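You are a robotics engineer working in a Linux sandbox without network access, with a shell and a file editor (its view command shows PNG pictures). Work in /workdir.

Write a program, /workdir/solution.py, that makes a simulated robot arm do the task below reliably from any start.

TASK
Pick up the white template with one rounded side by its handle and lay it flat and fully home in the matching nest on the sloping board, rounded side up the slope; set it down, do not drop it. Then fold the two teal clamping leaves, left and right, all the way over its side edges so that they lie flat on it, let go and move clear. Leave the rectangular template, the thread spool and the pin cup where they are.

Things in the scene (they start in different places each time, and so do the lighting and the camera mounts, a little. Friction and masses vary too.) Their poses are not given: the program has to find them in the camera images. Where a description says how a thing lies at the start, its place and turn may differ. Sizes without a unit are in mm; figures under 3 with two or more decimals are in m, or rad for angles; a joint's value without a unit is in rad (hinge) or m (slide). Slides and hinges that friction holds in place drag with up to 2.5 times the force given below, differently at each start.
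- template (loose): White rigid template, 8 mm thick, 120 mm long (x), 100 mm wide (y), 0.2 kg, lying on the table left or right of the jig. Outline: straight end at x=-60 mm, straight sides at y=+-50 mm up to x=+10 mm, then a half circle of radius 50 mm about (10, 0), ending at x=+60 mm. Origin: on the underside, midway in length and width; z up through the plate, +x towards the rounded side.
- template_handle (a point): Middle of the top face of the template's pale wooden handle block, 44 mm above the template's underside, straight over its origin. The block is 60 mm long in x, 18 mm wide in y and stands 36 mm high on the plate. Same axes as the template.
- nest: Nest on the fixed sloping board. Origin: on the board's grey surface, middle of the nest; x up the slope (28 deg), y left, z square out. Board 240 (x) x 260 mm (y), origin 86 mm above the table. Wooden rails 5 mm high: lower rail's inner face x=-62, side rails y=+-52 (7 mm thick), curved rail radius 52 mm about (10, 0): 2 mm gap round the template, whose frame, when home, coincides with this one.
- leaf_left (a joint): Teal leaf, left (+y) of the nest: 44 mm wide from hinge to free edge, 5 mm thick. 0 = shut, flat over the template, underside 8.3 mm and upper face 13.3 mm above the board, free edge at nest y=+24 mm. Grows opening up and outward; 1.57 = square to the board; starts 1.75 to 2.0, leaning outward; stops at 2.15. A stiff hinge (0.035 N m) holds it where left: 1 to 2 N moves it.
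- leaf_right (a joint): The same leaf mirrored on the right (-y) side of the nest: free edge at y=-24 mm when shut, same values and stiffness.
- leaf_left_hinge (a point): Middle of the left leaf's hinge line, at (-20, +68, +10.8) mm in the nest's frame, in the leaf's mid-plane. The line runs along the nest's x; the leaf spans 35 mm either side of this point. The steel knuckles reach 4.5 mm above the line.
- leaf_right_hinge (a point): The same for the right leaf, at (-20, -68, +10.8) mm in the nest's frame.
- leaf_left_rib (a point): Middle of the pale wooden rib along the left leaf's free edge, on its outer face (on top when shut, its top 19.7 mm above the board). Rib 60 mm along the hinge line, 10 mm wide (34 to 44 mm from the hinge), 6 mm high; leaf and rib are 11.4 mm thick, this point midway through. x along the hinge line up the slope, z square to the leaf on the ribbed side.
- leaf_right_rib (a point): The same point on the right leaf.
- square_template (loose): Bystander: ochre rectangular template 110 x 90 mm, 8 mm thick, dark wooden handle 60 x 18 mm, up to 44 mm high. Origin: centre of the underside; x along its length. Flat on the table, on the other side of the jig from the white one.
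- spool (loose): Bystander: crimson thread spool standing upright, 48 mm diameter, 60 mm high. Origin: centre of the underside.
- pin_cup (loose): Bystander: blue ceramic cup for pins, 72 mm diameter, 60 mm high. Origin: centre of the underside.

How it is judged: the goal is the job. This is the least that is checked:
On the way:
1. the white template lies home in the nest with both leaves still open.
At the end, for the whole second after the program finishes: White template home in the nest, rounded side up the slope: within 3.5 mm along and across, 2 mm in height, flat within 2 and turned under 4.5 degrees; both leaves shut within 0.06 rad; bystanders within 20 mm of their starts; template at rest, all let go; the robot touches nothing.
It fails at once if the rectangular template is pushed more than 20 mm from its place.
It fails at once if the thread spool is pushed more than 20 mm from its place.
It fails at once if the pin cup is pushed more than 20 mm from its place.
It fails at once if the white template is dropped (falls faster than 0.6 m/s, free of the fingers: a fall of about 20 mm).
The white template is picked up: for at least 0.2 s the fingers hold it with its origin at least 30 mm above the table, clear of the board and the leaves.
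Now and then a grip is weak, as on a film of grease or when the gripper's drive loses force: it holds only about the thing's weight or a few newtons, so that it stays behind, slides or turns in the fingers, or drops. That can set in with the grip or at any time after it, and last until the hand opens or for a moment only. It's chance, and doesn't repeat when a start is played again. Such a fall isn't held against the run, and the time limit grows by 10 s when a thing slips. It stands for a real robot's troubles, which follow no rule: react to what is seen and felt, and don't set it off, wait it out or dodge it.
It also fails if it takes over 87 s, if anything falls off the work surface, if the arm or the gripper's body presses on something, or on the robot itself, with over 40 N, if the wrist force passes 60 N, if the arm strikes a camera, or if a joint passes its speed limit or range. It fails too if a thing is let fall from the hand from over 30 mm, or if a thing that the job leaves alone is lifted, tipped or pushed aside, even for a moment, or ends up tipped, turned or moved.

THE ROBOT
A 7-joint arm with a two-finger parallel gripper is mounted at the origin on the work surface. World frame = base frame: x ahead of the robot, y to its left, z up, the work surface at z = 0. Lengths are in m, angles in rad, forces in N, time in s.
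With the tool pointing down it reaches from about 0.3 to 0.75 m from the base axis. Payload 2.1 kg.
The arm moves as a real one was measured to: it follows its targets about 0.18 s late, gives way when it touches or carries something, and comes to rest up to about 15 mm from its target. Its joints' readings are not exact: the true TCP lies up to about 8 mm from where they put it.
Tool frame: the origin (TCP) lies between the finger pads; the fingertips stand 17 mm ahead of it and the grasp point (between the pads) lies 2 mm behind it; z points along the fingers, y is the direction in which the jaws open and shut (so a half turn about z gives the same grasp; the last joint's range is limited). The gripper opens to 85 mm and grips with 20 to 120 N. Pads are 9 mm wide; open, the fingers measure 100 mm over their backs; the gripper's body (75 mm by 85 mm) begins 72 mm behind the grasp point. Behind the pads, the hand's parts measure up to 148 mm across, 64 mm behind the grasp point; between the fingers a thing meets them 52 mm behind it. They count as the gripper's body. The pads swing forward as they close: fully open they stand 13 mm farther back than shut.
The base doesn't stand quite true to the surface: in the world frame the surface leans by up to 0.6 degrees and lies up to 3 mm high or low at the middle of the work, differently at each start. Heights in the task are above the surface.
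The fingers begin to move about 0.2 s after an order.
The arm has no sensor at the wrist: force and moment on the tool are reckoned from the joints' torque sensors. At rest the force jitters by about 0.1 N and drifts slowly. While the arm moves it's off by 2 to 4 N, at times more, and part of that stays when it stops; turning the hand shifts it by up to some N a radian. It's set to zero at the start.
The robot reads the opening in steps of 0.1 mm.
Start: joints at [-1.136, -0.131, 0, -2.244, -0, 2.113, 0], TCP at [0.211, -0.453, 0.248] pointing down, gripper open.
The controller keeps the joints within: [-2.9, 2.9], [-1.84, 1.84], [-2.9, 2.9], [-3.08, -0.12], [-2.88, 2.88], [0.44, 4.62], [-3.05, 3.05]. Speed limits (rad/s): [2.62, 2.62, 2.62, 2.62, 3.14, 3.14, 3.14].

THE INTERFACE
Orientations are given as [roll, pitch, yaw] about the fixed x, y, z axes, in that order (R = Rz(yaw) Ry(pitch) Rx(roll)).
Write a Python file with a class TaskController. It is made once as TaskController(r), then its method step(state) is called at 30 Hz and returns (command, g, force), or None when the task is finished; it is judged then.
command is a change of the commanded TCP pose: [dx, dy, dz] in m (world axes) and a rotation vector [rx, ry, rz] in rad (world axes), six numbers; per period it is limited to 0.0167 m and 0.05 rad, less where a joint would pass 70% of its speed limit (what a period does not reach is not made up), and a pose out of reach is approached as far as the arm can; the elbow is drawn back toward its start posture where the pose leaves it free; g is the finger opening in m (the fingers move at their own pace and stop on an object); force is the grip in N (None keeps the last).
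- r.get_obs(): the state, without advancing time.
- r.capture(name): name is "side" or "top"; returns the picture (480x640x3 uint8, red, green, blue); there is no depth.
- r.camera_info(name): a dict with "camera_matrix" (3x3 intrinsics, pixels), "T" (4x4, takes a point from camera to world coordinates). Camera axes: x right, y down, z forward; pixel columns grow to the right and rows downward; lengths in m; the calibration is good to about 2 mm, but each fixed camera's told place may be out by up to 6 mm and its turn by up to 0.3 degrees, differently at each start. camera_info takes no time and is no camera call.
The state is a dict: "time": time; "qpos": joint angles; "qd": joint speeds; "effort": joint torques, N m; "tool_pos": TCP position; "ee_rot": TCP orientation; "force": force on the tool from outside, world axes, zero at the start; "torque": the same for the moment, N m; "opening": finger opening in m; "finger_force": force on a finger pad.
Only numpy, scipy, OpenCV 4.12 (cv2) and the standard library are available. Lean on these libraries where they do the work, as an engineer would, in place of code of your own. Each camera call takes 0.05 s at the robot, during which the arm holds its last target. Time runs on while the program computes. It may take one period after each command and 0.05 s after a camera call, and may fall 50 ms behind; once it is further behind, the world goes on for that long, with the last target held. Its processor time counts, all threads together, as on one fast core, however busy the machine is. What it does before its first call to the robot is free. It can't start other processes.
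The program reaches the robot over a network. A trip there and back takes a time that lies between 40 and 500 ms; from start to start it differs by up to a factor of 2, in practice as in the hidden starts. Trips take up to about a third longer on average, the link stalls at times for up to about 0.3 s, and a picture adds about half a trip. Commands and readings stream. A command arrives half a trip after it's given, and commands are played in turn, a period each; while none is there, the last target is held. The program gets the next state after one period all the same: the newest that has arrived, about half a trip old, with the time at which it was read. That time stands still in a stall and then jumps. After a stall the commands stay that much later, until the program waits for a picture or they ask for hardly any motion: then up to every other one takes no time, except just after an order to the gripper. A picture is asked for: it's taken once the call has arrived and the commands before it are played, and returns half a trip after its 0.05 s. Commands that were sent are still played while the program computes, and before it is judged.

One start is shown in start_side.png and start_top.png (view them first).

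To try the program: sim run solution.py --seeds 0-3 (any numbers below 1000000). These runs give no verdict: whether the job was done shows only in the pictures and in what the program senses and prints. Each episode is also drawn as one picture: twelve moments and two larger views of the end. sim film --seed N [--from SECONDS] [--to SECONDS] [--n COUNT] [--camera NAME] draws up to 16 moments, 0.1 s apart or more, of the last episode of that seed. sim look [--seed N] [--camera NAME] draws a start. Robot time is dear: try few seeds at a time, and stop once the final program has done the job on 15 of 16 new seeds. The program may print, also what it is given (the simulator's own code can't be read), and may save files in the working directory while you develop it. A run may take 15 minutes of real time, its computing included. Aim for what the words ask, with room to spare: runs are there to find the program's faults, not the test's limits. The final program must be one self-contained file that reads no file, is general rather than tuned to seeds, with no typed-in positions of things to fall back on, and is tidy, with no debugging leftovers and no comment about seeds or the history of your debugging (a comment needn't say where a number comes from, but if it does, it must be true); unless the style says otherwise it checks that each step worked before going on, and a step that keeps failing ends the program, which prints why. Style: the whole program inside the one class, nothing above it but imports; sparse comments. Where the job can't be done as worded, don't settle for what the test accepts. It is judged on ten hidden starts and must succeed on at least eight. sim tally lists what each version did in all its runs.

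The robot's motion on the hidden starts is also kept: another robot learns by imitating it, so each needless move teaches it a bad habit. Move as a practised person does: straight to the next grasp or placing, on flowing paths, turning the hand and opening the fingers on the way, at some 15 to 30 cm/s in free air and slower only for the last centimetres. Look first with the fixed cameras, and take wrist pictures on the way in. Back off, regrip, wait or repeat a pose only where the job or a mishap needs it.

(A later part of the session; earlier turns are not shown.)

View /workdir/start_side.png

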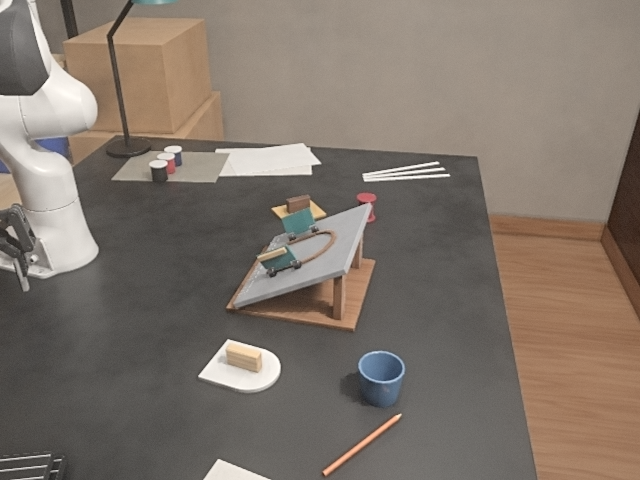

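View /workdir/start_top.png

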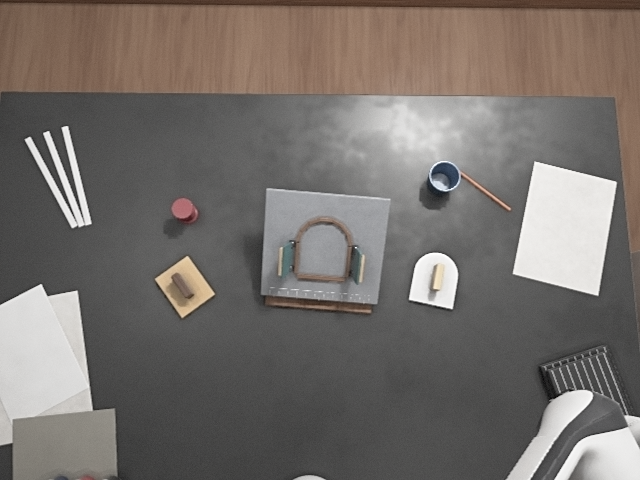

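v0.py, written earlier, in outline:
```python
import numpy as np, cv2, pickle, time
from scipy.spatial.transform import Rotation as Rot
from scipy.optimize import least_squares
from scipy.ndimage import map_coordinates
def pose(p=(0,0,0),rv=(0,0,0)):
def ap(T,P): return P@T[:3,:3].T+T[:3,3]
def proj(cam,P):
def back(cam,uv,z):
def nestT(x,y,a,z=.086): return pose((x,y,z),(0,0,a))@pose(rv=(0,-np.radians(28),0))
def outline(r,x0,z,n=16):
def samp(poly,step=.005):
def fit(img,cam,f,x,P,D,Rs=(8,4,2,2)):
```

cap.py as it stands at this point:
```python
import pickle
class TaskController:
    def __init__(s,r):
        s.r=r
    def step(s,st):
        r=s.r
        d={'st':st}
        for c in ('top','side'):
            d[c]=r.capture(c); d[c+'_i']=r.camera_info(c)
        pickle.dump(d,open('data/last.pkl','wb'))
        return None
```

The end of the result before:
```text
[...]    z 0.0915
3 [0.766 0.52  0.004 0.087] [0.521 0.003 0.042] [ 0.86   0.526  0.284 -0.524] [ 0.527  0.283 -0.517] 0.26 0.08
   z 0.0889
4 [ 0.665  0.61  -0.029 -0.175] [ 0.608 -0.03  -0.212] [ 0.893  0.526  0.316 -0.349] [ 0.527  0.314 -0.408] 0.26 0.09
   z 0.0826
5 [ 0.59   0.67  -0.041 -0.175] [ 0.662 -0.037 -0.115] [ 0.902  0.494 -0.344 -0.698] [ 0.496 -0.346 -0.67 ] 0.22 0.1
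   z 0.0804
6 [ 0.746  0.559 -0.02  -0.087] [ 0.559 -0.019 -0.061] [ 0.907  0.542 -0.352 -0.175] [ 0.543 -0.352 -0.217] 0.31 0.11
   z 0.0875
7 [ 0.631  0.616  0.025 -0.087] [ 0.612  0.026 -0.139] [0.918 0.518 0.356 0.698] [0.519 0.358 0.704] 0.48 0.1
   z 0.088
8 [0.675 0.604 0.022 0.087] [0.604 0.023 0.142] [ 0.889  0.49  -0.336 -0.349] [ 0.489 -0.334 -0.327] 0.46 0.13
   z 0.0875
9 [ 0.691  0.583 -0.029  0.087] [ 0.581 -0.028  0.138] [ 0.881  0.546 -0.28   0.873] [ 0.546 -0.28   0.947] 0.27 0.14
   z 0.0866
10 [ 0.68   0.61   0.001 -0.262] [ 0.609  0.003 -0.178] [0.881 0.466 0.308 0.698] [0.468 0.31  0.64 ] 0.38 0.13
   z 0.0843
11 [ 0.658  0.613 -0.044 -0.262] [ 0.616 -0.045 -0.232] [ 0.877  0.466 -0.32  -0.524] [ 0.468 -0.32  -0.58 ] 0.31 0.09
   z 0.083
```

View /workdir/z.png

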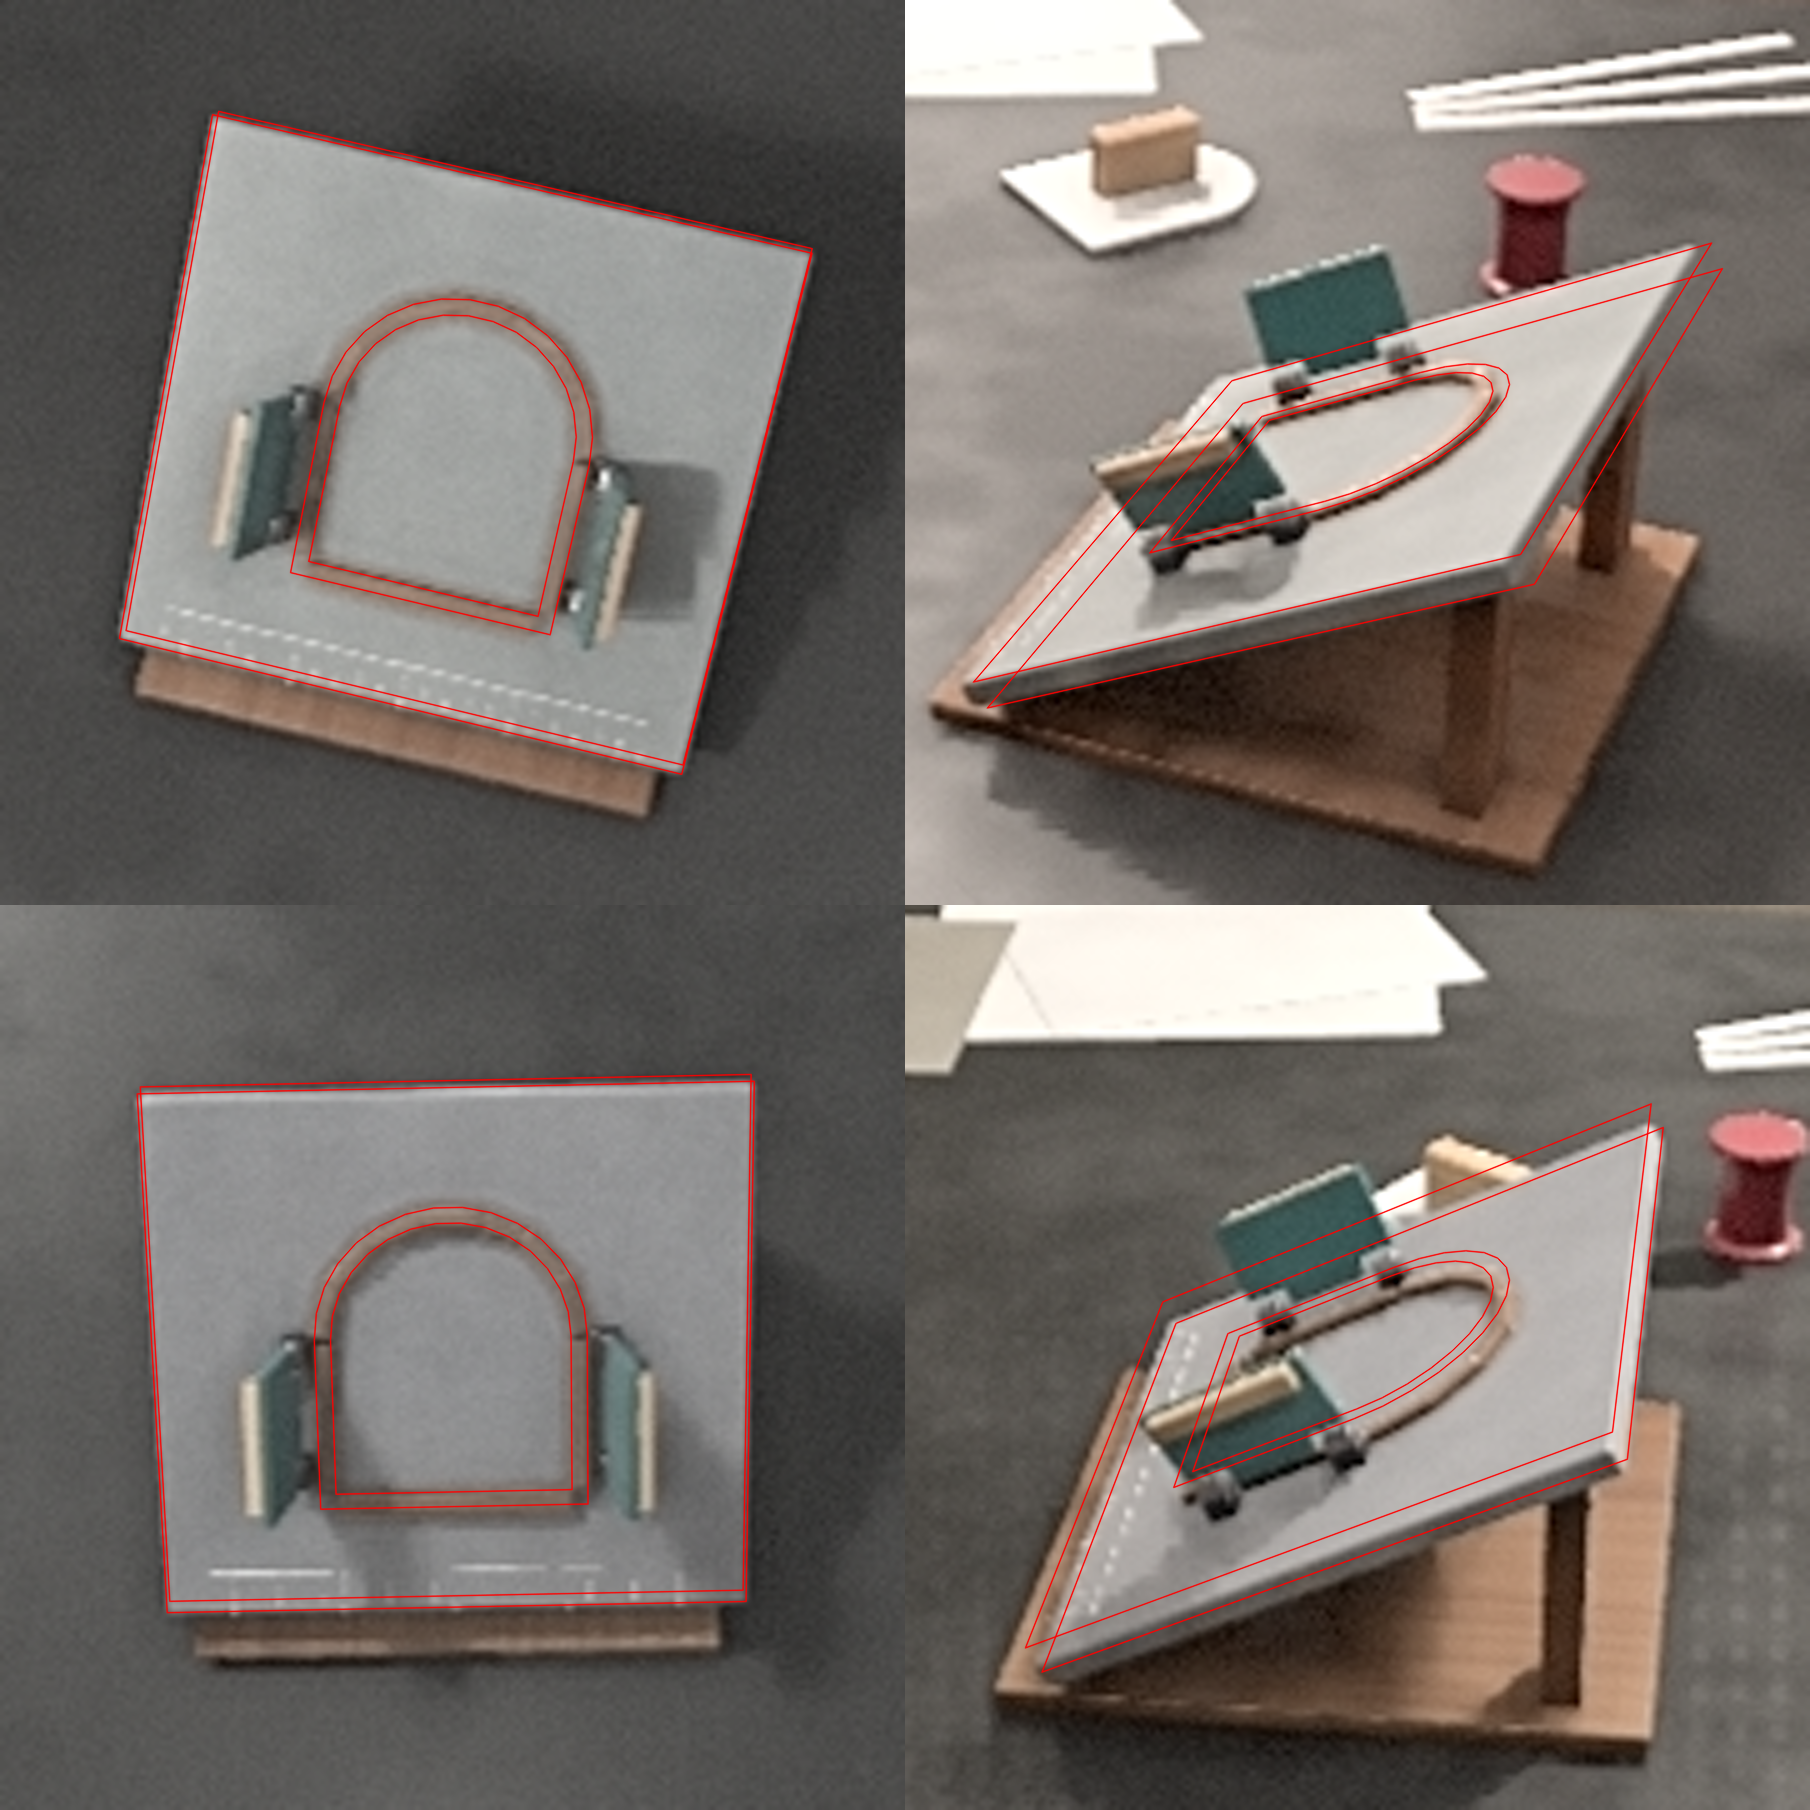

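```bash
cd /workdir; cat > e1_body.py <<'E'
class TaskController:
    def __init__(s,r):
        s.r=r;s.plan=s.run();s.log=[];s.g=.085;s.F=60;s.pics=[];s.tag=''
    def step(s,st):
        s.st=st;return next(s.plan,None)
    def meas(s):
        T=np.eye(4);T[:3,:3]=Rot.from_euler('xyz',s.st['ee_rot']).as_matrix();T[:3,3]=s.st['tool_pos'];return T
    def send(s,T):
        c=np.r_[T[:3,3]-s.cmd[:3,3],Rot.from_matrix(T[:3,:3]@s.cmd[:3,:3].T).as_rotvec()];s.cmd=T
        s.log.append((s.tag,T.copy(),s.meas(),s.st));return c,s.g,s.F
    def move(s,T,dur):
        A=s.cmd.copy();rv=Rot.from_matrix(T[:3,:3]@A[:3,:3].T).as_rotvec();n=int(dur*30)
        for i in range(1,n+1):
            u=i/n;u=u*u*(3-2*u);B=pose(A[:3,3]+u*(T[:3,3]-A[:3,3]),rv*u);B[:3,:3]=B[:3,:3]@A[:3,:3];yield s.send(B)
    def wait(s,t): yield from s.move(s.cmd,t)
    def pic(s):
        d={}
        for c in('top','side'): d[c]=s.r.capture(c);d[c+'_i']=s.r.camera_info(c)
        s.st=s.r.get_obs();d['T']=s.meas();d['t']=s.st['time'];s.pics.append(d);return d
    def fix(s,T):
        M=s.meas();B=s.cmd.copy();B[:3,3]+=T[:3,3]-M[:3,3];B[:3,:3]=T[:3,:3]@M[:3,:3].T@B[:3,:3]
        yield from s.move(B,.3);yield from s.wait(.7)
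    def run(s):
        s.cmd=s.meas();d=s.pic();b,x,c,y,_=locate(d);N=nestT(*x);P=pose((y[0],y[1],0),(0,0,y[2]));G=pose((0,0,.037),(np.pi,0,0))
        up=lambda z:pose((0,0,z))
        s.g=.06;s.tag='go';yield from s.move(P@up(.06)@G,3.5);yield from s.wait(1);s.tag='fix';yield from s.fix(P@up(.06)@G)
        s.tag='down';yield from s.move(up(-.06)@s.cmd,1);yield from s.wait(.7);s.pic()
        s.tag='close';s.g=0;yield from s.wait(1.3)
        s.tag='lift';yield from s.move(up(.16)@s.cmd,1.2);yield from s.wait(.7)
        s.tag='carry';yield from s.move(N@up(.08)@G,2);yield from s.wait(.7);s.pic()
        s.tag='lower';yield from s.move(N@up(.03)@G,1);yield from s.wait(.7);s.tag='fix2';yield from s.fix(N@up(.03)@G);s.pic()
        for ax in (0,1):
          for sg in (1,-1):
            s.tag='slow%d%d'%(ax,sg);e=np.zeros(3);e[ax]=sg*.006;yield from s.move(pose(N[:3,:3]@e)@s.cmd,.6);yield from s.wait(.5)
        s.tag='press';f0=s.st['force']@N[:3,2]
        for i in range(90):
            yield s.send(pose(-N[:3,2]*.0007)@s.cmd)
            if s.st['force']@N[:3,2]-f0>12:break
        yield from s.wait(.7);s.pic();s.g=.04;s.tag='open';yield from s.wait(1);s.tag='away';yield from s.move(N@up(.06)@G,1);yield from s.wait(.5);s.pic()
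        pickle.dump((s.log,s.pics,N,P),open('data/last.pkl','wb'))
E
(sed '/^if __name__/,$d' v0.py; sed '1d;/^if __name__/,$d' v1.py; cat e1_body.py) > e1.py
for s in 6 0; do sim run e1.py --seeds $s; mv data/last.pkl data/e$s.pkl; done
cat > an.py <<'E'
import sys
from v0 import *
np.set_printoptions(precision=1,suppress=True,linewidth=200,floatmode='fixed')
log,pics,N,P=pickle.load(open(sys.argv[1],'rb'))
for i,(tag,C,M,st) in enumerate(log):
    if i%int(sys.argv[2])==0:
        R=N[:3,:3] if tag not in('go','fix','down','close','lift') else np.eye(3);o=N[:3,3] if R is not None else 0
        print(i,tag,'%.2f'%st['time'],(C[:3,3]-o)@R*1e3,(M[:3,3]-C[:3,3])@R*1e3,np.degrees(Rot.from_matrix(M[:3,:3]@C[:3,:3].T).as_rotvec())@R,st['force']@R,st['torque']@R*10,'%.1f %.0f'%(st['opening']*1e3,st['finger_force']))
E
python an.py data/e6.pkl 4
```

```text
seed 6: ran (29.43 s, 0.07 s of it while the program computed)
  peaks (forces smoothed over 0.04 s; joint_speed as a share of its limit): {'wrist_N': 20.71, 'joint_speed': 0.32}
seed 6 drawn, picture: /workdir/pics/film_15_6.png
1 run
seed 0: ran (28.99 s, 0.18 s of it while the program computed)
  peaks (forces smoothed over 0.04 s; joint_speed as a share of its limit): {'wrist_N': 19.2, 'joint_speed': 0.33}
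seed 0 drawn, picture: /workdir/pics/film_16_0.png
1 run
0 go 0.37 [-348.4 -435.1  163.2] [-0.1 -0.0  0.0] [ 0.0 -0.0 -0.0] [-0.0  0.1  0.1] [ 0.1  0.1 -0.1] 85.4 0
4 go 0.57 [-346.3 -434.4  162.2] [-2.2 -0.7  1.0] [-0.0 -0.0 -0.3] [0.1 0.1 0.2] [ 0.2  0.1 -0.2] 85.4 0
8 go 0.70 [-341.6 -433.0  160.0] [-6.9 -2.1  3.2] [-0.0 -0.0 -1.1] [0.1 0.1 0.2] [ 0.2  0.2 -0.1] 85.4 0
12 go 0.83 [-334.5 -430.8  156.8] [-13.7  -4.2   6.4] [-0.0  0.0 -2.2] [-0.0 -0.1  0.3] [-0.0  0.8 -0.0] 73.3 0
16 go 0.97 [-325.2 -427.9  152.5] [-20.3  -5.7  10.7] [-0.0  0.0 -3.3] [-1.5 -0.7 -0.1] [-1.2  1.6  1.7] 60.0 0
20 go 1.10 [-314.0 -424.5  147.4] [-25.6  -6.2  15.0] [ 0.0  0.1 -4.3] [-2.2  0.3  0.5] [0.7 3.7 0.3] 60.0 0
24 go 1.23 [-301.0 -420.5  141.4] [-29.8  -6.6  18.3] [ 0.1  0.2 -5.3] [-2.2 -0.9  1.5] [-0.8  5.7  2.5] 60.0 0
28 go 1.37 [-286.5 -416.0  134.8] [-33.2  -7.4  20.2] [ 0.1  0.3 -6.3] [-2.1  0.0  1.7] [0.5 5.7 0.7] 60.0 0
32 go 1.50 [-270.8 -411.2  127.6] [-36.3  -8.2  21.3] [ 0.1  0.3 -7.0] [-3.3  0.4  1.3] [1.0 6.9 0.1] 60.0 0
36 go 1.63 [-253.9 -406.0  119.8] [-39.3  -8.6  22.0] [ 0.1  0.3 -7.6] [-1.3 -0.9 -0.1] [-1.4  1.3  1.9] 60.0 0
40 go 1.77 [-236.2 -400.6  111.7] [-42.1  -8.4  22.4] [ 0.0  0.3 -8.0] [-2.8 -0.8 -1.0] [-1.4  1.9  2.0] 60.0 0
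44 go 1.90 [-217.9 -395.0  103.3] [-44.8  -7.4  22.5] [ 0.0  0.3 -8.4] [-2.3  0.5  0.2] [ 0.9  3.3 -0.8] 60.0 0
48 go 2.03 [-199.1 -389.2   94.7] [-47.4  -5.8  22.1] [ 0.0  0.2 -8.6] [-2.2 -0.1 -0.0] [-0.1  3.3  0.2] 60.0 0
52 go 2.17 [-180.2 -383.4   86.0] [-49.0  -4.3  22.3] [ 0.1  0.1 -8.8] [-1.9  0.2  0.5] [ 0.2  3.7 -0.3] 60.0 0
56 go 2.30 [-161.2 -377.6   77.3] [-49.5  -3.5  22.9] [ 0.2 -0.1 -9.0] [-2.4  0.2  0.3] [ 0.1  4.1 -0.5] 60.0 0
60 go 2.43 [-142.6 -371.8   68.8] [-49.5  -3.0  23.2] [ 0.3 -0.2 -9.0] [-2.7 -0.7  0.2] [-1.0  4.3  0.5] 60.0 0
64 go 2.57 [-124.4 -366.3   60.4] [-49.3  -2.7  23.2] [ 0.3 -0.2 -8.9] [-1.8 -0.2  0.4] [-0.4  3.3 -0.2] 60.0 0
68 go 2.70 [-106.9 -360.9   52.4] [-48.6  -2.3  22.7] [ 0.3 -0.1 -8.7] [-2.6  0.6  1.8] [ 0.1  7.1 -2.0] 60.0 0
72 go 2.83 [ -90.3 -355.8   44.8] [-47.3  -1.8  22.0] [ 0.3 -0.1 -8.4] [-1.8 -1.1  0.2] [-1.6  3.2  0.9] 60.0 0
76 go 2.97 [ -74.8 -351.0   37.7] [-45.4  -1.2  21.0] [ 0.3 -0.1 -8.1] [-1.3 -0.4  0.5] [-0.8  3.1 -0.1] 60.0 0
80 go 3.10 [ -60.7 -346.7   31.2] [-43.0  -0.5  19.8] [ 0.4 -0.0 -7.6] [-3.1 -0.5  0.8] [-1.3  6.1 -1.2] 60.0 0
84 go 3.23 [ -48.1 -342.8   25.5] [-39.9   0.4  18.3] [ 0.4  0.0 -7.1] [-1.4  0.7  0.4] [ 0.7  3.1 -2.1] 60.0 0
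88 go 3.37 [ -37.3 -339.5   20.5] [-36.3   1.4  16.6] [ 0.4  0.0 -6.5] [-2.4 -1.2  0.1] [-1.9  3.9  0.1] 60.0 0
92 go 3.50 [ -28.6 -336.8   16.5] [-31.8   2.6  14.5] [ 0.4  0.0 -5.8] [-2.3 -0.2  0.8] [-1.0  5.2 -1.8] 60.0 0
96 go 3.63 [ -22.0 -334.8   13.5] [-26.4   4.1  12.1] [ 0.5 -0.0 -5.0] [-3.0 -1.0 -0.3] [-1.2  4.4 -1.2] 60.0 0
100 go 3.77 [ -18.0 -333.6   11.6] [-20.3   5.8   9.4] [ 0.5 -0.1 -4.1] [-3.7 -0.4  0.4] [-0.9  6.5 -3.1] 60.0 0
104 go 3.90 [ -16.6 -333.2   11.0] [-13.4   7.8   6.4] [ 0.6 -0.2 -3.1] [-3.1  0.2 -0.4] [ 0.6  4.6 -3.3] 60.0 0
108 go 4.03 [ -16.6 -333.2   11.0] [-7.6  9.0  3.8] [ 0.6 -0.3 -2.3] [-3.0  0.7 -0.2] [ 1.1  4.9 -4.1] 60.0 0
112 go 4.17 [ -16.6 -333.2   11.0] [-4.8  8.8  2.4] [ 0.5 -0.3 -1.8] [-2.9 -0.1  0.2] [-0.7  5.2 -2.8] 60.0 0
116 go 4.30 [ -16.6 -333.2   11.0] [-4.2  7.6  2.0] [ 0.4 -0.2 -1.7] [-2.7  0.1  0.3] [-0.2  5.0 -2.9] 60.0 0
120 go 4.43 [ -16.6 -333.2   11.0] [-4.4  6.5  2.2] [ 0.2 -0.2 -1.6] [-2.5  0.1  0.1] [ 0.1  4.0 -2.6] 60.0 0
124 go 4.57 [ -16.6 -333.2   11.0] [-4.6  5.7  2.2] [ 0.0 -0.1 -1.5] [-2.2 -0.2 -0.1] [-0.0  3.5 -2.0] 60.0 0
128 go 4.70 [ -16.6 -333.2   11.0] [-4.8  5.3  2.1] [-0.1 -0.0 -1.4] [-2.6 -0.4 -0.3] [-0.2  3.7 -2.1] 60.0 0
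132 go 4.83 [ -16.6 -333.2   11.0] [-5.0  5.0  2.0] [-0.2  0.1 -1.3] [-2.7 -0.2 -0.4] [ 0.2  3.8 -2.5] 60.0 0
136 fix 4.97 [ -15.9 -333.7   10.8] [-5.9  5.2  2.2] [-0.4  0.2 -1.5] [-2.9 -0.2 -0.3] [ 0.2  4.1 -2.7] 60.0 0
140 fix 5.10 [ -12.7 -336.6    9.6] [-9.2  7.6  3.3] [-0.7  0.3 -2.2] [-3.0 -0.2 -0.3] [ 0.4  4.2 -2.9] 60.0 0
144 fix 5.23 [ -11.4 -337.8    9.1] [-10.5   8.2   3.9] [-0.9  0.4 -2.3] [-3.3 -0.2 -0.5] [ 0.3  4.4 -2.8] 60.0 0
148 fix 5.37 [ -11.4 -337.8    9.1] [-8.8  6.1  4.0] [-1.0  0.3 -1.8] [-4.3  0.5  0.6] [ 0.4  7.3 -5.2] 60.0 0
152 fix 5.50 [ -11.4 -337.8    9.1] [-6.9  3.5  3.1] [-1.0  0.2 -1.3] [-3.9  0.3  1.4] [-0.6  8.0 -5.1] 60.0 0
156 fix 5.63 [ -11.4 -337.8    9.1] [-6.1  2.3  2.0] [-1.0  0.2 -1.2] [-3.0 -0.2  1.0] [-1.2  6.4 -3.2] 60.0 0
160 fix 5.77 [ -11.4 -337.8    9.1] [-5.7  2.2  1.6] [-1.0  0.2 -1.1] [-3.2  0.2  1.2] [-0.7  6.9 -3.9] 60.0 0
164 fix 5.90 [ -11.4 -337.8    9.1] [-5.4  2.3  1.7] [-1.0  0.2 -1.1] [-3.0  0.0  0.8] [-0.6  6.0 -3.3] 60.0 0
168 down 6.03 [ -11.4 -337.8    6.1] [-5.2  2.3  4.7] [-1.0  0.1 -1.1] [-3.1  0.3  0.7] [-0.1  5.8 -3.7] 60.0 0
172 down 6.17 [ -11.4 -337.8   -1.5] [-5.2  2.3 12.3] [-1.0  0.1 -1.1] [-3.0  0.2  0.7] [-0.3  5.8 -3.5] 60.0 0
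176 down 6.30 [ -11.4 -337.8  -12.1] [-5.5  2.5 21.9] [-1.0  0.2 -1.1] [-2.8  0.5  1.3] [-0.2  5.7 -3.7] 60.0 0
180 down 6.43 [ -11.4 -337.8  -23.9] [-6.8  3.4 29.4] [-0.8  0.5 -1.1] [-3.5 -0.7  1.4] [-2.0  6.7 -2.5] 60.0 0
184 down 6.57 [ -11.4 -337.8  -35.4] [-7.5  4.0 32.3] [-0.6  0.8 -1.0] [-3.2  0.1  0.6] [ 0.1  5.3 -3.6] 60.0 0
188 down 6.70 [ -11.4 -337.8  -44.7] [-7.3  4.1 29.8] [-0.5  0.8 -1.0] [-1.9 -0.6  0.7] [-1.5  3.8 -0.9] 60.0 0
192 down 6.83 [ -11.4 -337.8  -50.2] [-7.3  4.2 22.4] [-0.4  0.9 -1.0] [-2.2  0.4  0.1] [ 0.6  3.7 -2.9] 60.0 0
196 down 6.97 [ -11.4 -337.8  -50.9] [-7.4  4.3 11.9] [-0.4  0.9 -1.0] [-2.2  0.4  0.2] [ 0.3  3.9 -2.9] 60.0 0
200 down 7.10 [ -11.4 -337.8  -50.9] [-7.6  4.4  4.2] [-0.4  0.9 -1.0] [-3.7 -0.2  1.0] [-1.7  7.4 -3.5] 60.0 0
204 down 7.23 [ -11.4 -337.8  -50.9] [-7.7  4.5  1.3] [-0.4  0.9 -1.0] [-3.5 -0.7  1.4] [-2.6  7.6 -2.8] 60.0 0
208 down 7.37 [ -11.4 -337.8  -50.9] [-7.3  4.2  1.6] [-0.4  0.9 -1.0] [-3.6 -0.7  1.6] [-2.5  7.8 -3.0] 60.0 0
212 down 7.50 [ -11.4 -337.8  -50.9] [-6.7  3.9  2.1] [-0.4  0.8 -1.0] [-3.5 -0.7  1.3] [-2.2  7.1 -2.8] 60.0 0
216 close 8.05 [ -11.4 -337.8  -50.9] [-6.6  3.9  2.1] [-0.4  0.8 -1.0] [-3.3 -0.5  1.3] [-2.1  6.8 -2.7] 60.0 0
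220 close 8.18 [ -11.4 -337.8  -50.9] [-6.6  3.9  2.1] [-0.4  0.8 -1.0] [-3.3 -0.6  1.3] [-2.1  6.8 -2.7] 60.0 0
224 close 8.32 [ -11.4 -337.8  -50.9] [-6.7  3.9  2.1] [-0.4  0.8 -1.0] [-3.2 -0.5  1.3] [-1.9  6.6 -2.8] 60.0 0
228 close 8.45 [ -11.4 -337.8  -50.9] [-6.7  3.8  2.1] [-0.4  0.8 -1.0] [-3.3 -0.5  1.2] [-1.9  6.7 -2.9] 47.9 0
232 close 8.58 [ -11.4 -337.8  -50.9] [-6.7  3.9  2.1] [-0.4  0.8 -1.0] [-3.3 -0.4  1.3] [-1.9  6.8 -2.9] 27.9 0
236 close 8.72 [ -11.4 -337.8  -50.9] [-6.0  3.5  2.7] [-0.5  0.7 -1.0] [-3.0 -0.3 -0.2] [-1.1  6.0 -3.4] 15.9 59
240 close 8.85 [ -11.4 -337.8  -50.9] [-6.2  3.6  2.4] [-0.4  0.8 -1.0] [-3.4 -0.1  1.5] [-1.3  7.3 -3.5] 15.9 59
244 close 8.98 [ -11.4 -337.8  -50.9] [-6.2  3.6  2.4] [-0.4  0.8 -1.0] [-3.6  0.0  1.9] [-1.0  7.6 -3.4] 15.9 59
248 close 9.12 [ -11.4 -337.8  -50.9] [-6.2  3.6  2.4] [-0.4  0.8 -1.0] [-3.6  0.1  2.1] [-0.7  8.0 -3.4] 15.9 59
252 close 9.25 [ -11.4 -337.8  -50.9] [-6.2  3.6  2.3] [-0.4  0.8 -1.0] [-3.7  0.1  2.2] [-0.7  8.2 -3.4] 15.9 59
256 lift 9.38 [ -11.4 -337.8  -49.5] [-6.1  3.6  0.9] [-0.4  0.8 -1.0] [-3.7 -0.0  2.2] [-0.8  8.0 -3.2] 15.9 59
260 lift 9.52 [ -11.4 -337.8  -39.1] [-6.1  3.6 -9.5] [-0.4  0.8 -1.0] [-3.7 -0.0  2.2] [-0.8  8.1 -3.2] 15.9 59
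264 lift 9.65 [ -11.4 -337.8  -20.8] [ -6.1   3.5 -27.7] [-0.5  0.8 -1.0] [-3.3 -0.2 -0.1] [-1.4  6.9 -3.0] 15.9 59
268 lift 9.78 [ -11.4 -337.8    2.8] [ -4.7   2.6 -49.8] [-0.6  0.6 -1.0] [-3.5 -0.2 -1.9] [-0.6  5.6 -3.1] 15.9 59
272 lift 9.92 [ -11.4 -337.8   29.1] [ -2.2   0.6 -67.1] [-0.7  0.3 -1.0] [-3.8  0.8 -3.9] [ 2.6  4.0 -5.1] 15.9 59
276 lift 10.05 [ -11.4 -337.8   55.3] [ -0.6  -0.9 -73.3] [-0.8  0.3 -1.1] [-2.8  2.0 -2.3] [ 3.1  4.4 -6.0] 15.9 59
280 lift 10.18 [ -11.4 -337.8   78.9] [  0.4  -1.8 -69.1] [-1.0  0.2 -1.1] [-2.5 -0.2 -1.4] [-0.5  4.3 -2.5] 15.9 59
284 lift 10.32 [ -11.4 -337.8   97.2] [  0.4  -2.0 -57.9] [-1.1  0.2 -1.1] [-3.5 -0.2 -1.8] [ 0.5  4.6 -3.5] 15.9 59
288 lift 10.45 [ -11.4 -337.8  107.6] [ -0.2  -1.7 -41.5] [-1.1  0.2 -1.2] [-3.2  0.2 -1.9] [ 1.4  3.8 -3.7] 15.9 59
292 lift 10.58 [ -11.4 -337.8  109.1] [ -0.9  -1.2 -21.8] [-1.1  0.2 -1.2] [-3.2  0.1 -1.1] [ 0.8  4.6 -3.5] 15.9 59
296 lift 10.72 [ -11.4 -337.8  109.1] [-1.4 -0.9 -8.3] [-1.2  0.2 -1.2] [-4.1 -0.3 -0.5] [-0.1  6.6 -4.2] 15.9 59
300 lift 10.85 [ -11.4 -337.8  109.1] [-1.6 -0.6 -3.8] [-1.1  0.2 -1.2] [-3.7 -0.1 -1.2] [ 0.5  5.2 -3.7] 15.9 59
304 lift 10.98 [ -11.4 -337.8  109.1] [-2.0 -0.5 -3.9] [-1.1  0.3 -1.2] [-4.0 -0.4 -2.2] [ 0.3  5.4 -3.7] 15.9 59
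308 lift 11.12 [ -11.4 -337.8  109.1] [-2.1 -0.4 -4.0] [-1.1  0.3 -1.2] [-3.9 -0.5 -1.8] [ 0.0  5.4 -3.5] 15.9 59
312 carry 11.25 [  59.3 -337.6   92.0] [-3.7 -0.8 -2.5] [-1.5  0.3 -0.5] [-4.2 -0.7  0.0] [-1.9  5.2 -2.8] 15.9 59
316 carry 11.38 [  58.2 -331.2   92.5] [-2.6 -7.2 -3.0] [-1.5  0.8 -0.7] [-4.2 -0.8  0.2] [-1.9  5.3 -2.8] 15.9 59
320 carry 11.52 [  55.7 -317.4   93.5] [ -0.1 -20.9  -4.1] [-1.6  1.9 -1.0] [-4.1 -0.9  0.1] [-2.1  5.2 -2.4] 15.9 59
324 carry 11.65 [  52.2 -297.2   95.0] [  4.5 -38.8  -6.2] [-1.5  3.5 -1.5] [-3.8 -2.1  0.5] [-3.3  5.5 -0.7] 15.9 59
328 carry 11.78 [  47.7 -271.9   96.9] [ 10.4 -56.2  -9.9] [-1.3  5.2 -1.8] [-2.5 -2.0  0.2] [-3.2  4.8  0.1] 15.9 59
332 carry 11.92 [  42.6 -242.7   99.0] [ 16.1 -70.1 -14.0] [-1.1  6.3 -1.9] [-2.9 -1.9  0.2] [-3.5  5.8 -0.7] 15.9 59
336 carry 12.05 [  37.0 -210.8  101.4] [ 21.0 -78.9 -16.7] [-0.8  7.0 -1.7] [-3.2 -1.7  0.4] [-3.6  6.9 -1.1] 15.9 59
340 carry 12.18 [  31.1 -177.4  103.9] [ 24.7 -83.5 -17.8] [-0.4  7.5 -1.4] [-3.1 -2.2 -0.7] [-2.8  5.8 -0.1] 15.9 59
344 carry 12.32 [  25.2 -143.7  106.4] [ 26.6 -84.5 -18.1] [-0.0  7.8 -1.0] [-2.8 -2.1  1.1] [-5.1  9.4  0.2] 15.9 59
348 carry 12.45 [  19.5 -110.9  108.8] [ 26.6 -82.4 -18.2] [ 0.2  7.8 -0.7] [-2.4 -1.4  0.7] [-4.0  8.9 -0.2] 15.9 59
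352 carry 12.58 [ 14.1 -80.2 111.1] [ 25.3 -77.3 -18.0] [ 0.3  7.7 -0.4] [-2.6 -1.5 -0.8] [-2.2  7.8 -0.3] 15.9 59
356 carry 12.72 [  9.3 -52.8 113.1] [ 22.7 -69.5 -17.6] [ 0.3  7.3 -0.2] [-2.6 -0.8 -1.2] [-1.2  7.9 -0.9] 15.9 59
360 carry 12.85 [  5.3 -29.9 114.8] [ 19.2 -59.7 -16.7] [0.3 6.6 0.0] [-3.8 -0.4 -0.8] [-1.0 10.7 -3.1] 15.9 59
364 carry 12.98 [  2.2 -12.7 116.1] [ 15.1 -47.7 -15.4] [0.3 5.8 0.3] [-3.3 -0.6 -0.5] [-1.8 11.6 -2.2] 15.9 59
368 carry 13.12 [  0.4  -2.4 116.8] [ 10.5 -33.6 -13.8] [0.3 4.6 0.7] [-3.8 -1.3 -0.4] [-3.0 12.9 -1.9] 15.9 59
372 carry 13.25 [ -0.0  -0.0 117.0] [  5.6 -17.1 -12.1] [0.3 3.2 0.9] [-1.9 -1.4 -0.4] [-3.4 10.8  1.2] 15.9 59
376 carry 13.38 [ -0.0  -0.0 117.0] [  1.7  -4.8 -10.6] [0.5 2.2 0.9] [-3.3 -1.1 -1.0] [-2.1 12.3 -1.0] 15.9 59
380 carry 13.52 [ -0.0  -0.0 117.0] [-0.5 -0.1 -9.7] [0.5 1.7 0.7] [-3.1 -1.3 -1.6] [-1.7 11.7 -1.0] 15.9 59
384 carry 13.65 [ -0.0  -0.0 117.0] [-1.0  0.1 -9.2] [0.5 1.6 0.5] [-2.7 -2.3 -1.1] [-3.6 11.7  0.1] 15.9 59
388 carry 13.78 [ -0.0  -0.0 117.0] [-0.8  0.2 -9.1] [0.5 1.5 0.4] [-2.6 -2.2 -1.1] [-3.5 11.6  0.0] 15.9 59
392 carry 13.92 [ -0.0  -0.0 117.0] [-0.6  0.2 -9.0] [0.5 1.5 0.3] [-2.7 -2.4 -1.3] [-3.5 11.6  0.1] 15.9 59
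396 lower 14.47 [ -0.0  -0.0 114.6] [-0.6  0.1 -6.4] [0.4 1.5 0.3] [-2.7 -1.9 -1.2] [-2.8 11.6 -0.5] 15.9 59
400 lower 14.61 [ -0.0  -0.0 108.2] [-0.6  0.1 -0.1] [0.4 1.5 0.3] [-2.8 -1.9 -1.0] [-3.1 12.1 -0.7] 15.9 59
404 lower 14.74 [-0.0 -0.0 99.4] [-0.6 -0.2  8.8] [0.4 1.4 0.3] [-2.6 -2.0 -0.8] [-3.4 11.9 -0.3] 15.9 59
408 lower 14.88 [-0.0 -0.0 89.5] [-0.9 -0.8 18.2] [0.2 1.2 0.4] [-2.4 -1.2  0.2] [-3.3 12.7 -1.1] 15.9 59
412 lower 15.01 [ 0.0 -0.0 80.0] [-1.5 -0.5 24.2] [0.1 1.0 0.4] [-2.3 -1.3  0.0] [-3.0 12.2 -1.0] 15.9 59
416 lower 15.14 [-0.0 -0.0 72.2] [-3.7  0.9 24.2] [0.1 1.0 0.5] [-1.9 -0.6  0.3] [-2.7 12.2 -1.1] 15.9 59
420 lower 15.28 [-0.0 -0.0 67.6] [-7.5  1.6 18.9] [0.1 1.0 0.6] [-2.7 -0.6  0.4] [-3.4 13.9 -1.8] 15.9 59
424 lower 15.41 [-0.0 -0.0 67.0] [-11.2  -0.0  10.5] [-0.1  1.1  0.6] [-1.7  0.4 -0.5] [-0.8 11.5 -1.7] 15.9 59
428 lower 15.54 [-0.0 -0.0 67.0] [-12.7  -1.3   3.9] [-0.1  1.2  0.6] [-2.8 -0.5  0.4] [-3.3 14.1 -2.4] 15.9 59
432 lower 15.68 [-0.0 -0.0 67.0] [-12.4  -1.2   0.7] [-0.1  1.3  0.5] [-3.0 -0.1  0.5] [-2.8 14.6 -3.3] 15.9 59
436 lower 15.81 [-0.0 -0.0 67.0] [-11.5  -0.6   0.3] [-0.1  1.2  0.5] [-2.9  0.3 -0.5] [-0.4 12.8 -3.5] 15.9 59
440 lower 15.94 [-0.0 -0.0 67.0] [-10.8  -0.2   0.5] [-0.1  1.2  0.4] [-2.9  0.2 -0.9] [-0.1 12.4 -3.3] 15.9 59
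444 fix2 16.07 [ 0.4  0.0 67.0] [-11.0  -0.1   0.6] [-0.1  1.2  0.4] [-3.0  0.0 -1.0] [-0.2 12.4 -3.1] 15.9 59
448 fix2 16.21 [ 6.2  0.1 66.7] [-16.8  -1.0   0.8] [-0.2  1.8  0.7] [-2.8  0.0 -0.8] [-0.5 12.4 -3.0] 15.9 59
452 fix2 16.34 [10.6  0.1 66.5] [-20.9  -2.2   1.1] [-0.3  2.2  0.8] [-3.3 -0.1 -0.5] [-1.2 13.8 -3.3] 15.9 59
456 fix2 16.48 [10.6  0.1 66.5] [-17.5  -2.6   1.8] [-0.4  1.8  0.7] [-3.0 -0.4 -0.6] [-1.5 13.0 -2.6] 15.9 59
460 fix2 16.61 [10.6  0.1 66.5] [-12.6  -2.6   2.2] [-0.3  1.3  0.5] [-3.4 -0.3 -2.0] [ 0.9 12.1 -3.9] 15.9 59
464 fix2 16.74 [10.6  0.1 66.5] [-10.9  -2.6   1.8] [-0.3  1.2  0.4] [-2.8 -1.0 -1.7] [-0.5 11.6 -2.0] 15.9 59
468 fix2 16.88 [10.6  0.1 66.5] [-10.8  -2.5   1.4] [-0.3  1.2  0.4] [-3.2 -1.0 -1.4] [-1.2 12.6 -2.3] 15.9 59
472 fix2 17.01 [10.6  0.1 66.5] [-10.9  -2.4   1.2] [-0.3  1.2  0.4] [-3.0 -1.1 -1.5] [-1.0 12.3 -2.1] 15.9 59
476 slow01 17.57 [11.1  0.1 66.5] [-11.4  -2.3   1.3] [-0.3  1.2  0.4] [-3.1 -0.9 -1.6] [-0.8 12.3 -2.3] 15.9 59
480 slow01 17.70 [12.6  0.1 66.5] [-12.9  -2.3   1.3] [-0.3  1.2  0.4] [-3.1 -0.9 -1.7] [-0.6 12.2 -2.3] 15.9 59
484 slow01 17.83 [14.6  0.1 66.5] [-14.6  -2.3   1.3] [-0.3  1.2  0.4] [-3.2 -1.0 -1.9] [-0.4 12.0 -2.3] 15.9 59
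488 slow01 17.97 [16.2  0.1 66.5] [-15.0  -2.2   1.5] [-0.3  1.1  0.3] [-3.4 -0.6 -1.9] [ 0.3 12.3 -3.1] 15.9 59
492 slow01 18.10 [16.6  0.1 66.5] [-13.3  -2.1   1.6] [-0.2  0.9  0.3] [-3.9 -0.7 -2.0] [ 0.2 13.2 -3.8] 15.9 59
496 slow01 18.23 [16.6  0.1 66.5] [-11.2  -2.0   1.6] [-0.2  0.8  0.3] [-3.6 -0.1 -0.7] [-0.9 14.2 -4.1] 15.9 59
500 slow01 18.37 [16.6  0.1 66.5] [-10.0  -1.9   1.5] [-0.2  0.7  0.3] [-3.8 -0.5 -0.2] [-2.0 15.0 -3.8] 15.9 59
504 slow01 18.50 [16.6  0.1 66.5] [-9.8 -1.9  1.3] [-0.1  0.7  0.3] [-3.7 -0.5 -0.2] [-2.1 14.8 -3.6] 15.9 59
508 slow0-1 18.63 [16.4  0.1 66.5] [-9.7 -1.9  1.1] [-0.1  0.7  0.3] [-3.7 -0.5 -0.2] [-2.0 15.0 -3.7] 15.9 59
512 slow0-1 18.77 [15.1  0.1 66.5] [-8.4 -1.9  1.1] [-0.1  0.7  0.3] [-3.7 -0.5 -0.3] [-2.1 14.7 -3.5] 15.9 59
516 slow0-1 18.90 [13.1  0.1 66.5] [-6.4 -1.9  1.1] [-0.1  0.7  0.3] [-3.6 -0.6 -0.3] [-2.0 14.7 -3.5] 15.9 59
520 slow0-1 19.03 [11.4  0.1 66.5] [-4.8 -1.8  1.0] [-0.1  0.8  0.4] [-3.6 -0.5 -0.2] [-2.0 14.6 -3.5] 15.9 59
524 slow0-1 19.17 [10.6  0.1 66.5] [-4.5 -1.8  0.7] [-0.2  0.8  0.4] [-3.0 -0.0 -0.4] [-1.1 13.6 -3.2] 15.9 59
528 slow0-1 19.30 [10.6  0.1 66.5] [-5.0 -1.9  0.3] [-0.2  0.9  0.4] [-2.3  0.1 -0.2] [-1.2 12.9 -2.4] 15.9 59
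532 slow0-1 19.43 [10.6  0.1 66.5] [-5.3 -1.9 -0.1] [-0.2  0.9  0.4] [-2.0 -0.1 -0.1] [-1.7 12.5 -1.6] 15.9 59
536 slow0-1 19.57 [10.6  0.1 66.5] [-5.5 -1.9 -0.2] [-0.2  0.9  0.4] [-2.1 -0.2 -0.1] [-1.7 12.6 -1.8] 15.9 59
540 slow11 19.70 [10.6  0.2 66.5] [-5.5 -1.9 -0.2] [-0.2  0.9  0.3] [-2.1 -0.2 -0.1] [-1.9 12.5 -1.6] 15.9 59
544 slow11 19.83 [10.6  1.3 66.5] [-5.5 -3.0 -0.2] [-0.2  0.9  0.3] [-2.0 -0.3 -0.0] [-2.0 12.5 -1.6] 15.9 59
548 slow11 19.97 [10.6  3.1 66.5] [-5.5 -4.8 -0.2] [-0.2  0.9  0.3] [-2.0 -0.3 -0.0] [-2.0 12.6 -1.6] 15.9 59
552 slow11 20.10 [10.6  5.0 66.5] [-5.6 -6.0 -0.2] [-0.2  0.9  0.4] [-2.1 -0.1 -0.3] [-1.4 12.4 -1.9] 15.9 59
556 slow11 20.23 [10.6  6.1 66.5] [-5.8 -5.4 -0.2] [-0.2  0.9  0.4] [-1.9 -0.3  0.0] [-2.1 12.5 -1.5] 15.9 59
560 slow11 20.37 [10.6  6.1 66.5] [-6.1 -3.7 -0.2] [-0.2  0.9  0.5] [-2.6 -0.8 -0.1] [-2.8 13.2 -1.6] 15.9 59
564 slow11 20.50 [10.6  6.1 66.5] [-6.4 -2.4 -0.2] [-0.2  0.9  0.4] [-2.7 -1.1  0.4] [-3.8 14.0 -1.4] 15.9 59
568 slow11 20.63 [10.6  6.1 66.5] [-6.5 -1.9 -0.2] [-0.2  0.9  0.4] [-2.6 -1.6  0.4] [-4.4 13.7 -0.7] 15.9 59
572 slow11 20.77 [10.6  6.1 66.5] [-6.5 -1.9 -0.2] [-0.2  0.9  0.4] [-2.5 -1.5  0.2] [-4.1 13.6 -0.8] 15.9 59
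576 slow1-1 20.90 [10.6  5.4 66.5] [-6.5 -1.1 -0.2] [-0.2  0.9  0.3] [-2.6 -1.6  0.2] [-4.2 13.6 -0.9] 15.9 59
580 slow1-1 21.03 [10.6  3.6 66.5] [-6.5  0.7 -0.2] [-0.2  0.9  0.3] [-2.6 -1.7  0.1] [-4.2 13.6 -0.8] 15.9 59
584 slow1-1 21.17 [10.6  1.7 66.5] [-6.5  2.4 -0.2] [-0.2  0.9  0.3] [-2.5 -1.3  0.1] [-3.7 13.5 -1.0] 15.9 59
588 slow1-1 21.30 [10.6  0.3 66.5] [-6.4  2.5 -0.2] [-0.3  0.9  0.2] [-2.3 -0.8 -0.0] [-2.8 13.0 -1.3] 15.9 59
592 slow1-1 21.43 [10.6  0.1 66.5] [-6.4  1.0 -0.2] [-0.3  0.9  0.0] [-2.4 -0.7  0.3] [-3.2 13.5 -1.5] 15.9 59
596 slow1-1 21.57 [10.6  0.1 66.5] [-6.3 -0.3 -0.2] [-0.4  0.9 -0.2] [-2.9 -0.2  0.4] [-2.4 14.3 -2.9] 15.9 59
600 slow1-1 21.70 [10.6  0.1 66.5] [-6.3 -0.7 -0.2] [-0.4  0.9 -0.3] [-2.4 -0.1  0.2] [-1.8 13.2 -2.3] 15.9 59
604 slow1-1 21.83 [10.6  0.1 66.5] [-6.3 -0.6 -0.2] [-0.4  0.9 -0.3] [-2.3 -0.1 -0.0] [-1.7 13.2 -2.3] 15.9 59
608 press 21.97 [10.6  0.1 64.4] [-6.2 -0.5  1.9] [-0.4  0.9 -0.3] [-2.5 -0.0 -0.0] [-1.5 13.3 -2.5] 15.9 59
612 press 22.10 [10.6  0.1 61.6] [-6.3 -0.5  4.7] [-0.4  0.9 -0.3] [-2.5  0.1  0.0] [-1.4 13.3 -2.6] 15.9 59
616 press 22.23 [10.6  0.1 58.8] [-6.8 -0.4  7.0] [-0.3  1.0 -0.3] [-2.3 -0.2  0.9] [-2.8 13.8 -2.1] 15.9 59
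620 press 22.37 [10.6  0.1 56.0] [-8.1 -0.2  8.1] [-0.3  1.1 -0.3] [-2.5 -0.4  0.8] [-3.1 14.3 -2.3] 15.9 59
624 press 22.50 [10.6  0.1 53.2] [-9.5  0.3  8.5] [-0.2  1.2 -0.1] [-3.3 -0.8  0.4] [-3.3 15.0 -2.8] 15.9 59
628 press 22.63 [10.6  0.1 50.4] [-10.9   0.3   8.7] [-0.2  1.2  0.3] [-4.1  0.0 -0.7] [-0.7 14.6 -4.5] 15.9 59
632 press 22.77 [10.6  0.1 47.6] [-11.5  -0.2   8.9] [-0.2  1.2  0.4] [-3.9  0.6 -0.6] [ 0.2 14.4 -5.0] 15.9 59
636 press 22.90 [10.6  0.1 44.8] [-11.4  -1.4   9.1] [-0.3  1.2  0.5] [-3.7  0.5  0.2] [-1.2 15.1 -4.6] 15.9 59
640 press 23.03 [10.6  0.1 42.0] [-11.3  -2.5   9.2] [-0.3  1.2  0.4] [-3.4 -0.3  0.7] [-2.8 15.2 -3.6] 15.9 59
644 press 23.17 [10.6  0.1 39.2] [-11.3  -2.8   9.2] [-0.3  1.2  0.4] [-3.2 -0.6  0.4] [-3.1 14.7 -2.9] 15.9 59
648 press 23.30 [10.6  0.1 36.4] [-11.3  -2.6   9.2] [-0.3  1.2  0.4] [-3.4 -1.6  0.8] [-5.0 15.5 -1.9] 15.9 59
652 press 23.43 [10.6  0.1 33.6] [-11.3  -2.5   9.2] [-0.3  1.2  0.3] [-3.1 -1.2  1.4] [-5.2 15.6 -1.9] 15.9 59
656 press 23.57 [10.6  0.1 30.8] [-11.2  -2.4   9.2] [-0.3  1.2  0.3] [-3.7 -0.9  1.0] [-4.2 16.0 -3.1] 15.9 59
660 press 23.70 [10.6  0.1 28.0] [-10.7  -2.3  11.0] [-0.3  1.1  0.2] [-4.3 -1.1  8.4] [-8.0 21.7 -2.3] 15.9 60
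664 press 23.83 [10.6  0.1 25.2] [-10.7  -2.3  13.8] [-0.3  1.1  0.2] [-4.7 -1.0  8.4] [-7.5 22.1 -2.9] 15.9 60
668 press 23.97 [10.6  0.1 22.4] [-10.6  -2.3  16.5] [-0.3  1.1  0.2] [-5.4 -1.2 10.9] [-8.4 24.0 -2.9] 15.9 60
672 press 24.10 [10.6  0.1 21.7] [-10.4  -2.3  17.1] [-0.3  1.0  0.2] [-5.8 -1.2 13.5] [-10.0  25.7  -2.7] 15.9 61
676 press 24.23 [10.6  0.1 21.7] [-10.1  -2.3  17.0] [-0.3  0.9  0.3] [-6.4 -1.3 15.7] [-11.4  27.5  -3.0] 15.9 61
680 press 24.37 [10.6  0.1 21.7] [-9.9 -2.3 17.0] [-0.3  0.9  0.2] [-5.8 -1.7 15.1] [-11.6  26.1  -2.1] 15.9 61
684 press 24.50 [10.6  0.1 21.7] [-9.4 -2.3 17.0] [-0.3  0.8 -0.1] [-5.3 -2.4 14.3] [-12.8  24.2  -1.5] 15.9 61
688 press 24.63 [10.6  0.1 21.7] [-9.0 -2.3 17.0] [-0.3  0.8 -0.6] [-5.8 -2.4 14.6] [-13.1  25.1  -0.8] 15.9 62
692 open 25.19 [10.6  0.1 21.7] [-7.3  0.5 15.2] [ 0.0  0.4 -1.1] [-8.9 -1.6 20.2] [-9.1 27.7 -1.5] 15.9 61
696 open 25.32 [10.6  0.1 21.7] [-7.3  0.5 15.2] [ 0.0  0.4 -1.1] [-9.0 -1.6 20.2] [-9.2 27.7 -1.6] 15.9 61
700 open 25.46 [10.6  0.1 21.7] [-7.2  0.6 15.2] [ 0.0  0.4 -1.1] [-10.3  -1.5  21.8] [-8.9 31.6 -1.7] 15.9 62
704 open 25.59 [10.6  0.1 21.7] [-7.6  0.5 12.1] [ 0.0  0.6 -1.1] [-1.5 -0.2  1.9] [-2.3 11.1 -2.0] 33.1 0
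708 open 25.73 [10.6  0.1 21.7] [-8.3  0.5  6.9] [ 0.0  0.8 -1.0] [-2.1 -0.5  1.3] [-2.7 11.9 -2.2] 40.0 0
712 open 25.86 [10.6  0.1 21.7] [-7.8  0.5  5.7] [ 0.0  0.7 -1.0] [-3.2 -0.9  5.8] [-2.9 16.3 -1.4] 40.0 2
716 open 25.99 [10.6  0.1 21.7] [-7.5  0.5  5.7] [ 0.0  0.7 -1.0] [-3.8 -1.0  5.3] [-3.1 16.9 -1.7] 40.0 2
720 open 26.12 [10.6  0.1 21.7] [-7.2  0.5  5.7] [ 0.0  0.7 -1.0] [-3.7 -0.9  4.0] [-2.5 16.1 -2.0] 40.0 1
724 away 26.26 [10.1  0.1 25.3] [-6.5  0.5  2.0] [ 0.0  0.6 -1.0] [-3.7 -0.8  4.1] [-2.4 16.1 -1.9] 40.0 2
728 away 26.39 [ 8.8  0.1 34.9] [-4.9  0.5 -7.5] [ 0.1  0.5 -1.0] [-3.7 -1.1  3.9] [-2.8 16.1 -1.8] 40.0 1
732 away 26.52 [ 6.9  0.1 48.2] [ -2.8   0.6 -20.8] [ 0.1  0.3 -1.1] [-3.6 -1.3  2.9] [-3.8 15.5 -1.9] 40.0 1
736 away 26.66 [ 4.8  0.1 63.1] [  0.1   0.8 -35.1] [ 0.1 -0.1 -1.0] [-2.8 -0.9  0.3] [-2.1 11.7 -2.2] 40.0 0
740 away 26.79 [ 2.8  0.0 77.5] [  5.5   0.6 -44.5] [-0.0 -0.4 -1.1] [-2.0 -0.3  0.1] [-1.0 10.6 -2.4] 40.0 0
744 away 26.93 [ 1.1  0.0 89.2] [ 10.3   0.5 -45.1] [-0.1 -0.4 -1.2] [-2.8 -0.6  0.1] [-1.3 11.7 -3.2] 40.0 0
748 away 27.06 [ 0.1  0.0 96.0] [ 12.1   0.0 -37.0] [-0.2 -0.4 -1.4] [-2.4 -1.3  0.5] [-2.4 11.2 -2.0] 40.0 0
752 away 27.19 [-0.0 -0.0 97.0] [ 11.2  -0.4 -23.3] [-0.2 -0.2 -1.6] [-1.1 -1.0  0.4] [-1.3  8.6 -0.6] 40.0 0
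756 away 27.32 [-0.0 -0.0 97.0] [  9.3   0.5 -12.1] [-0.1 -0.1 -1.5] [-1.4 -0.6  1.4] [-1.6  9.9 -1.4] 40.0 0
760 away 27.46 [-0.0 -0.0 97.0] [ 7.5  2.1 -6.7] [ 0.0 -0.1 -1.4] [-1.6 -0.5  0.7] [-1.0  9.5 -1.5] 40.0 0
764 away 27.59 [-0.0 -0.0 97.0] [ 5.8  2.7 -6.0] [ 0.0 -0.0 -1.3] [-1.2 -0.3  0.4] [-0.9  9.2 -1.4] 40.0 0
```

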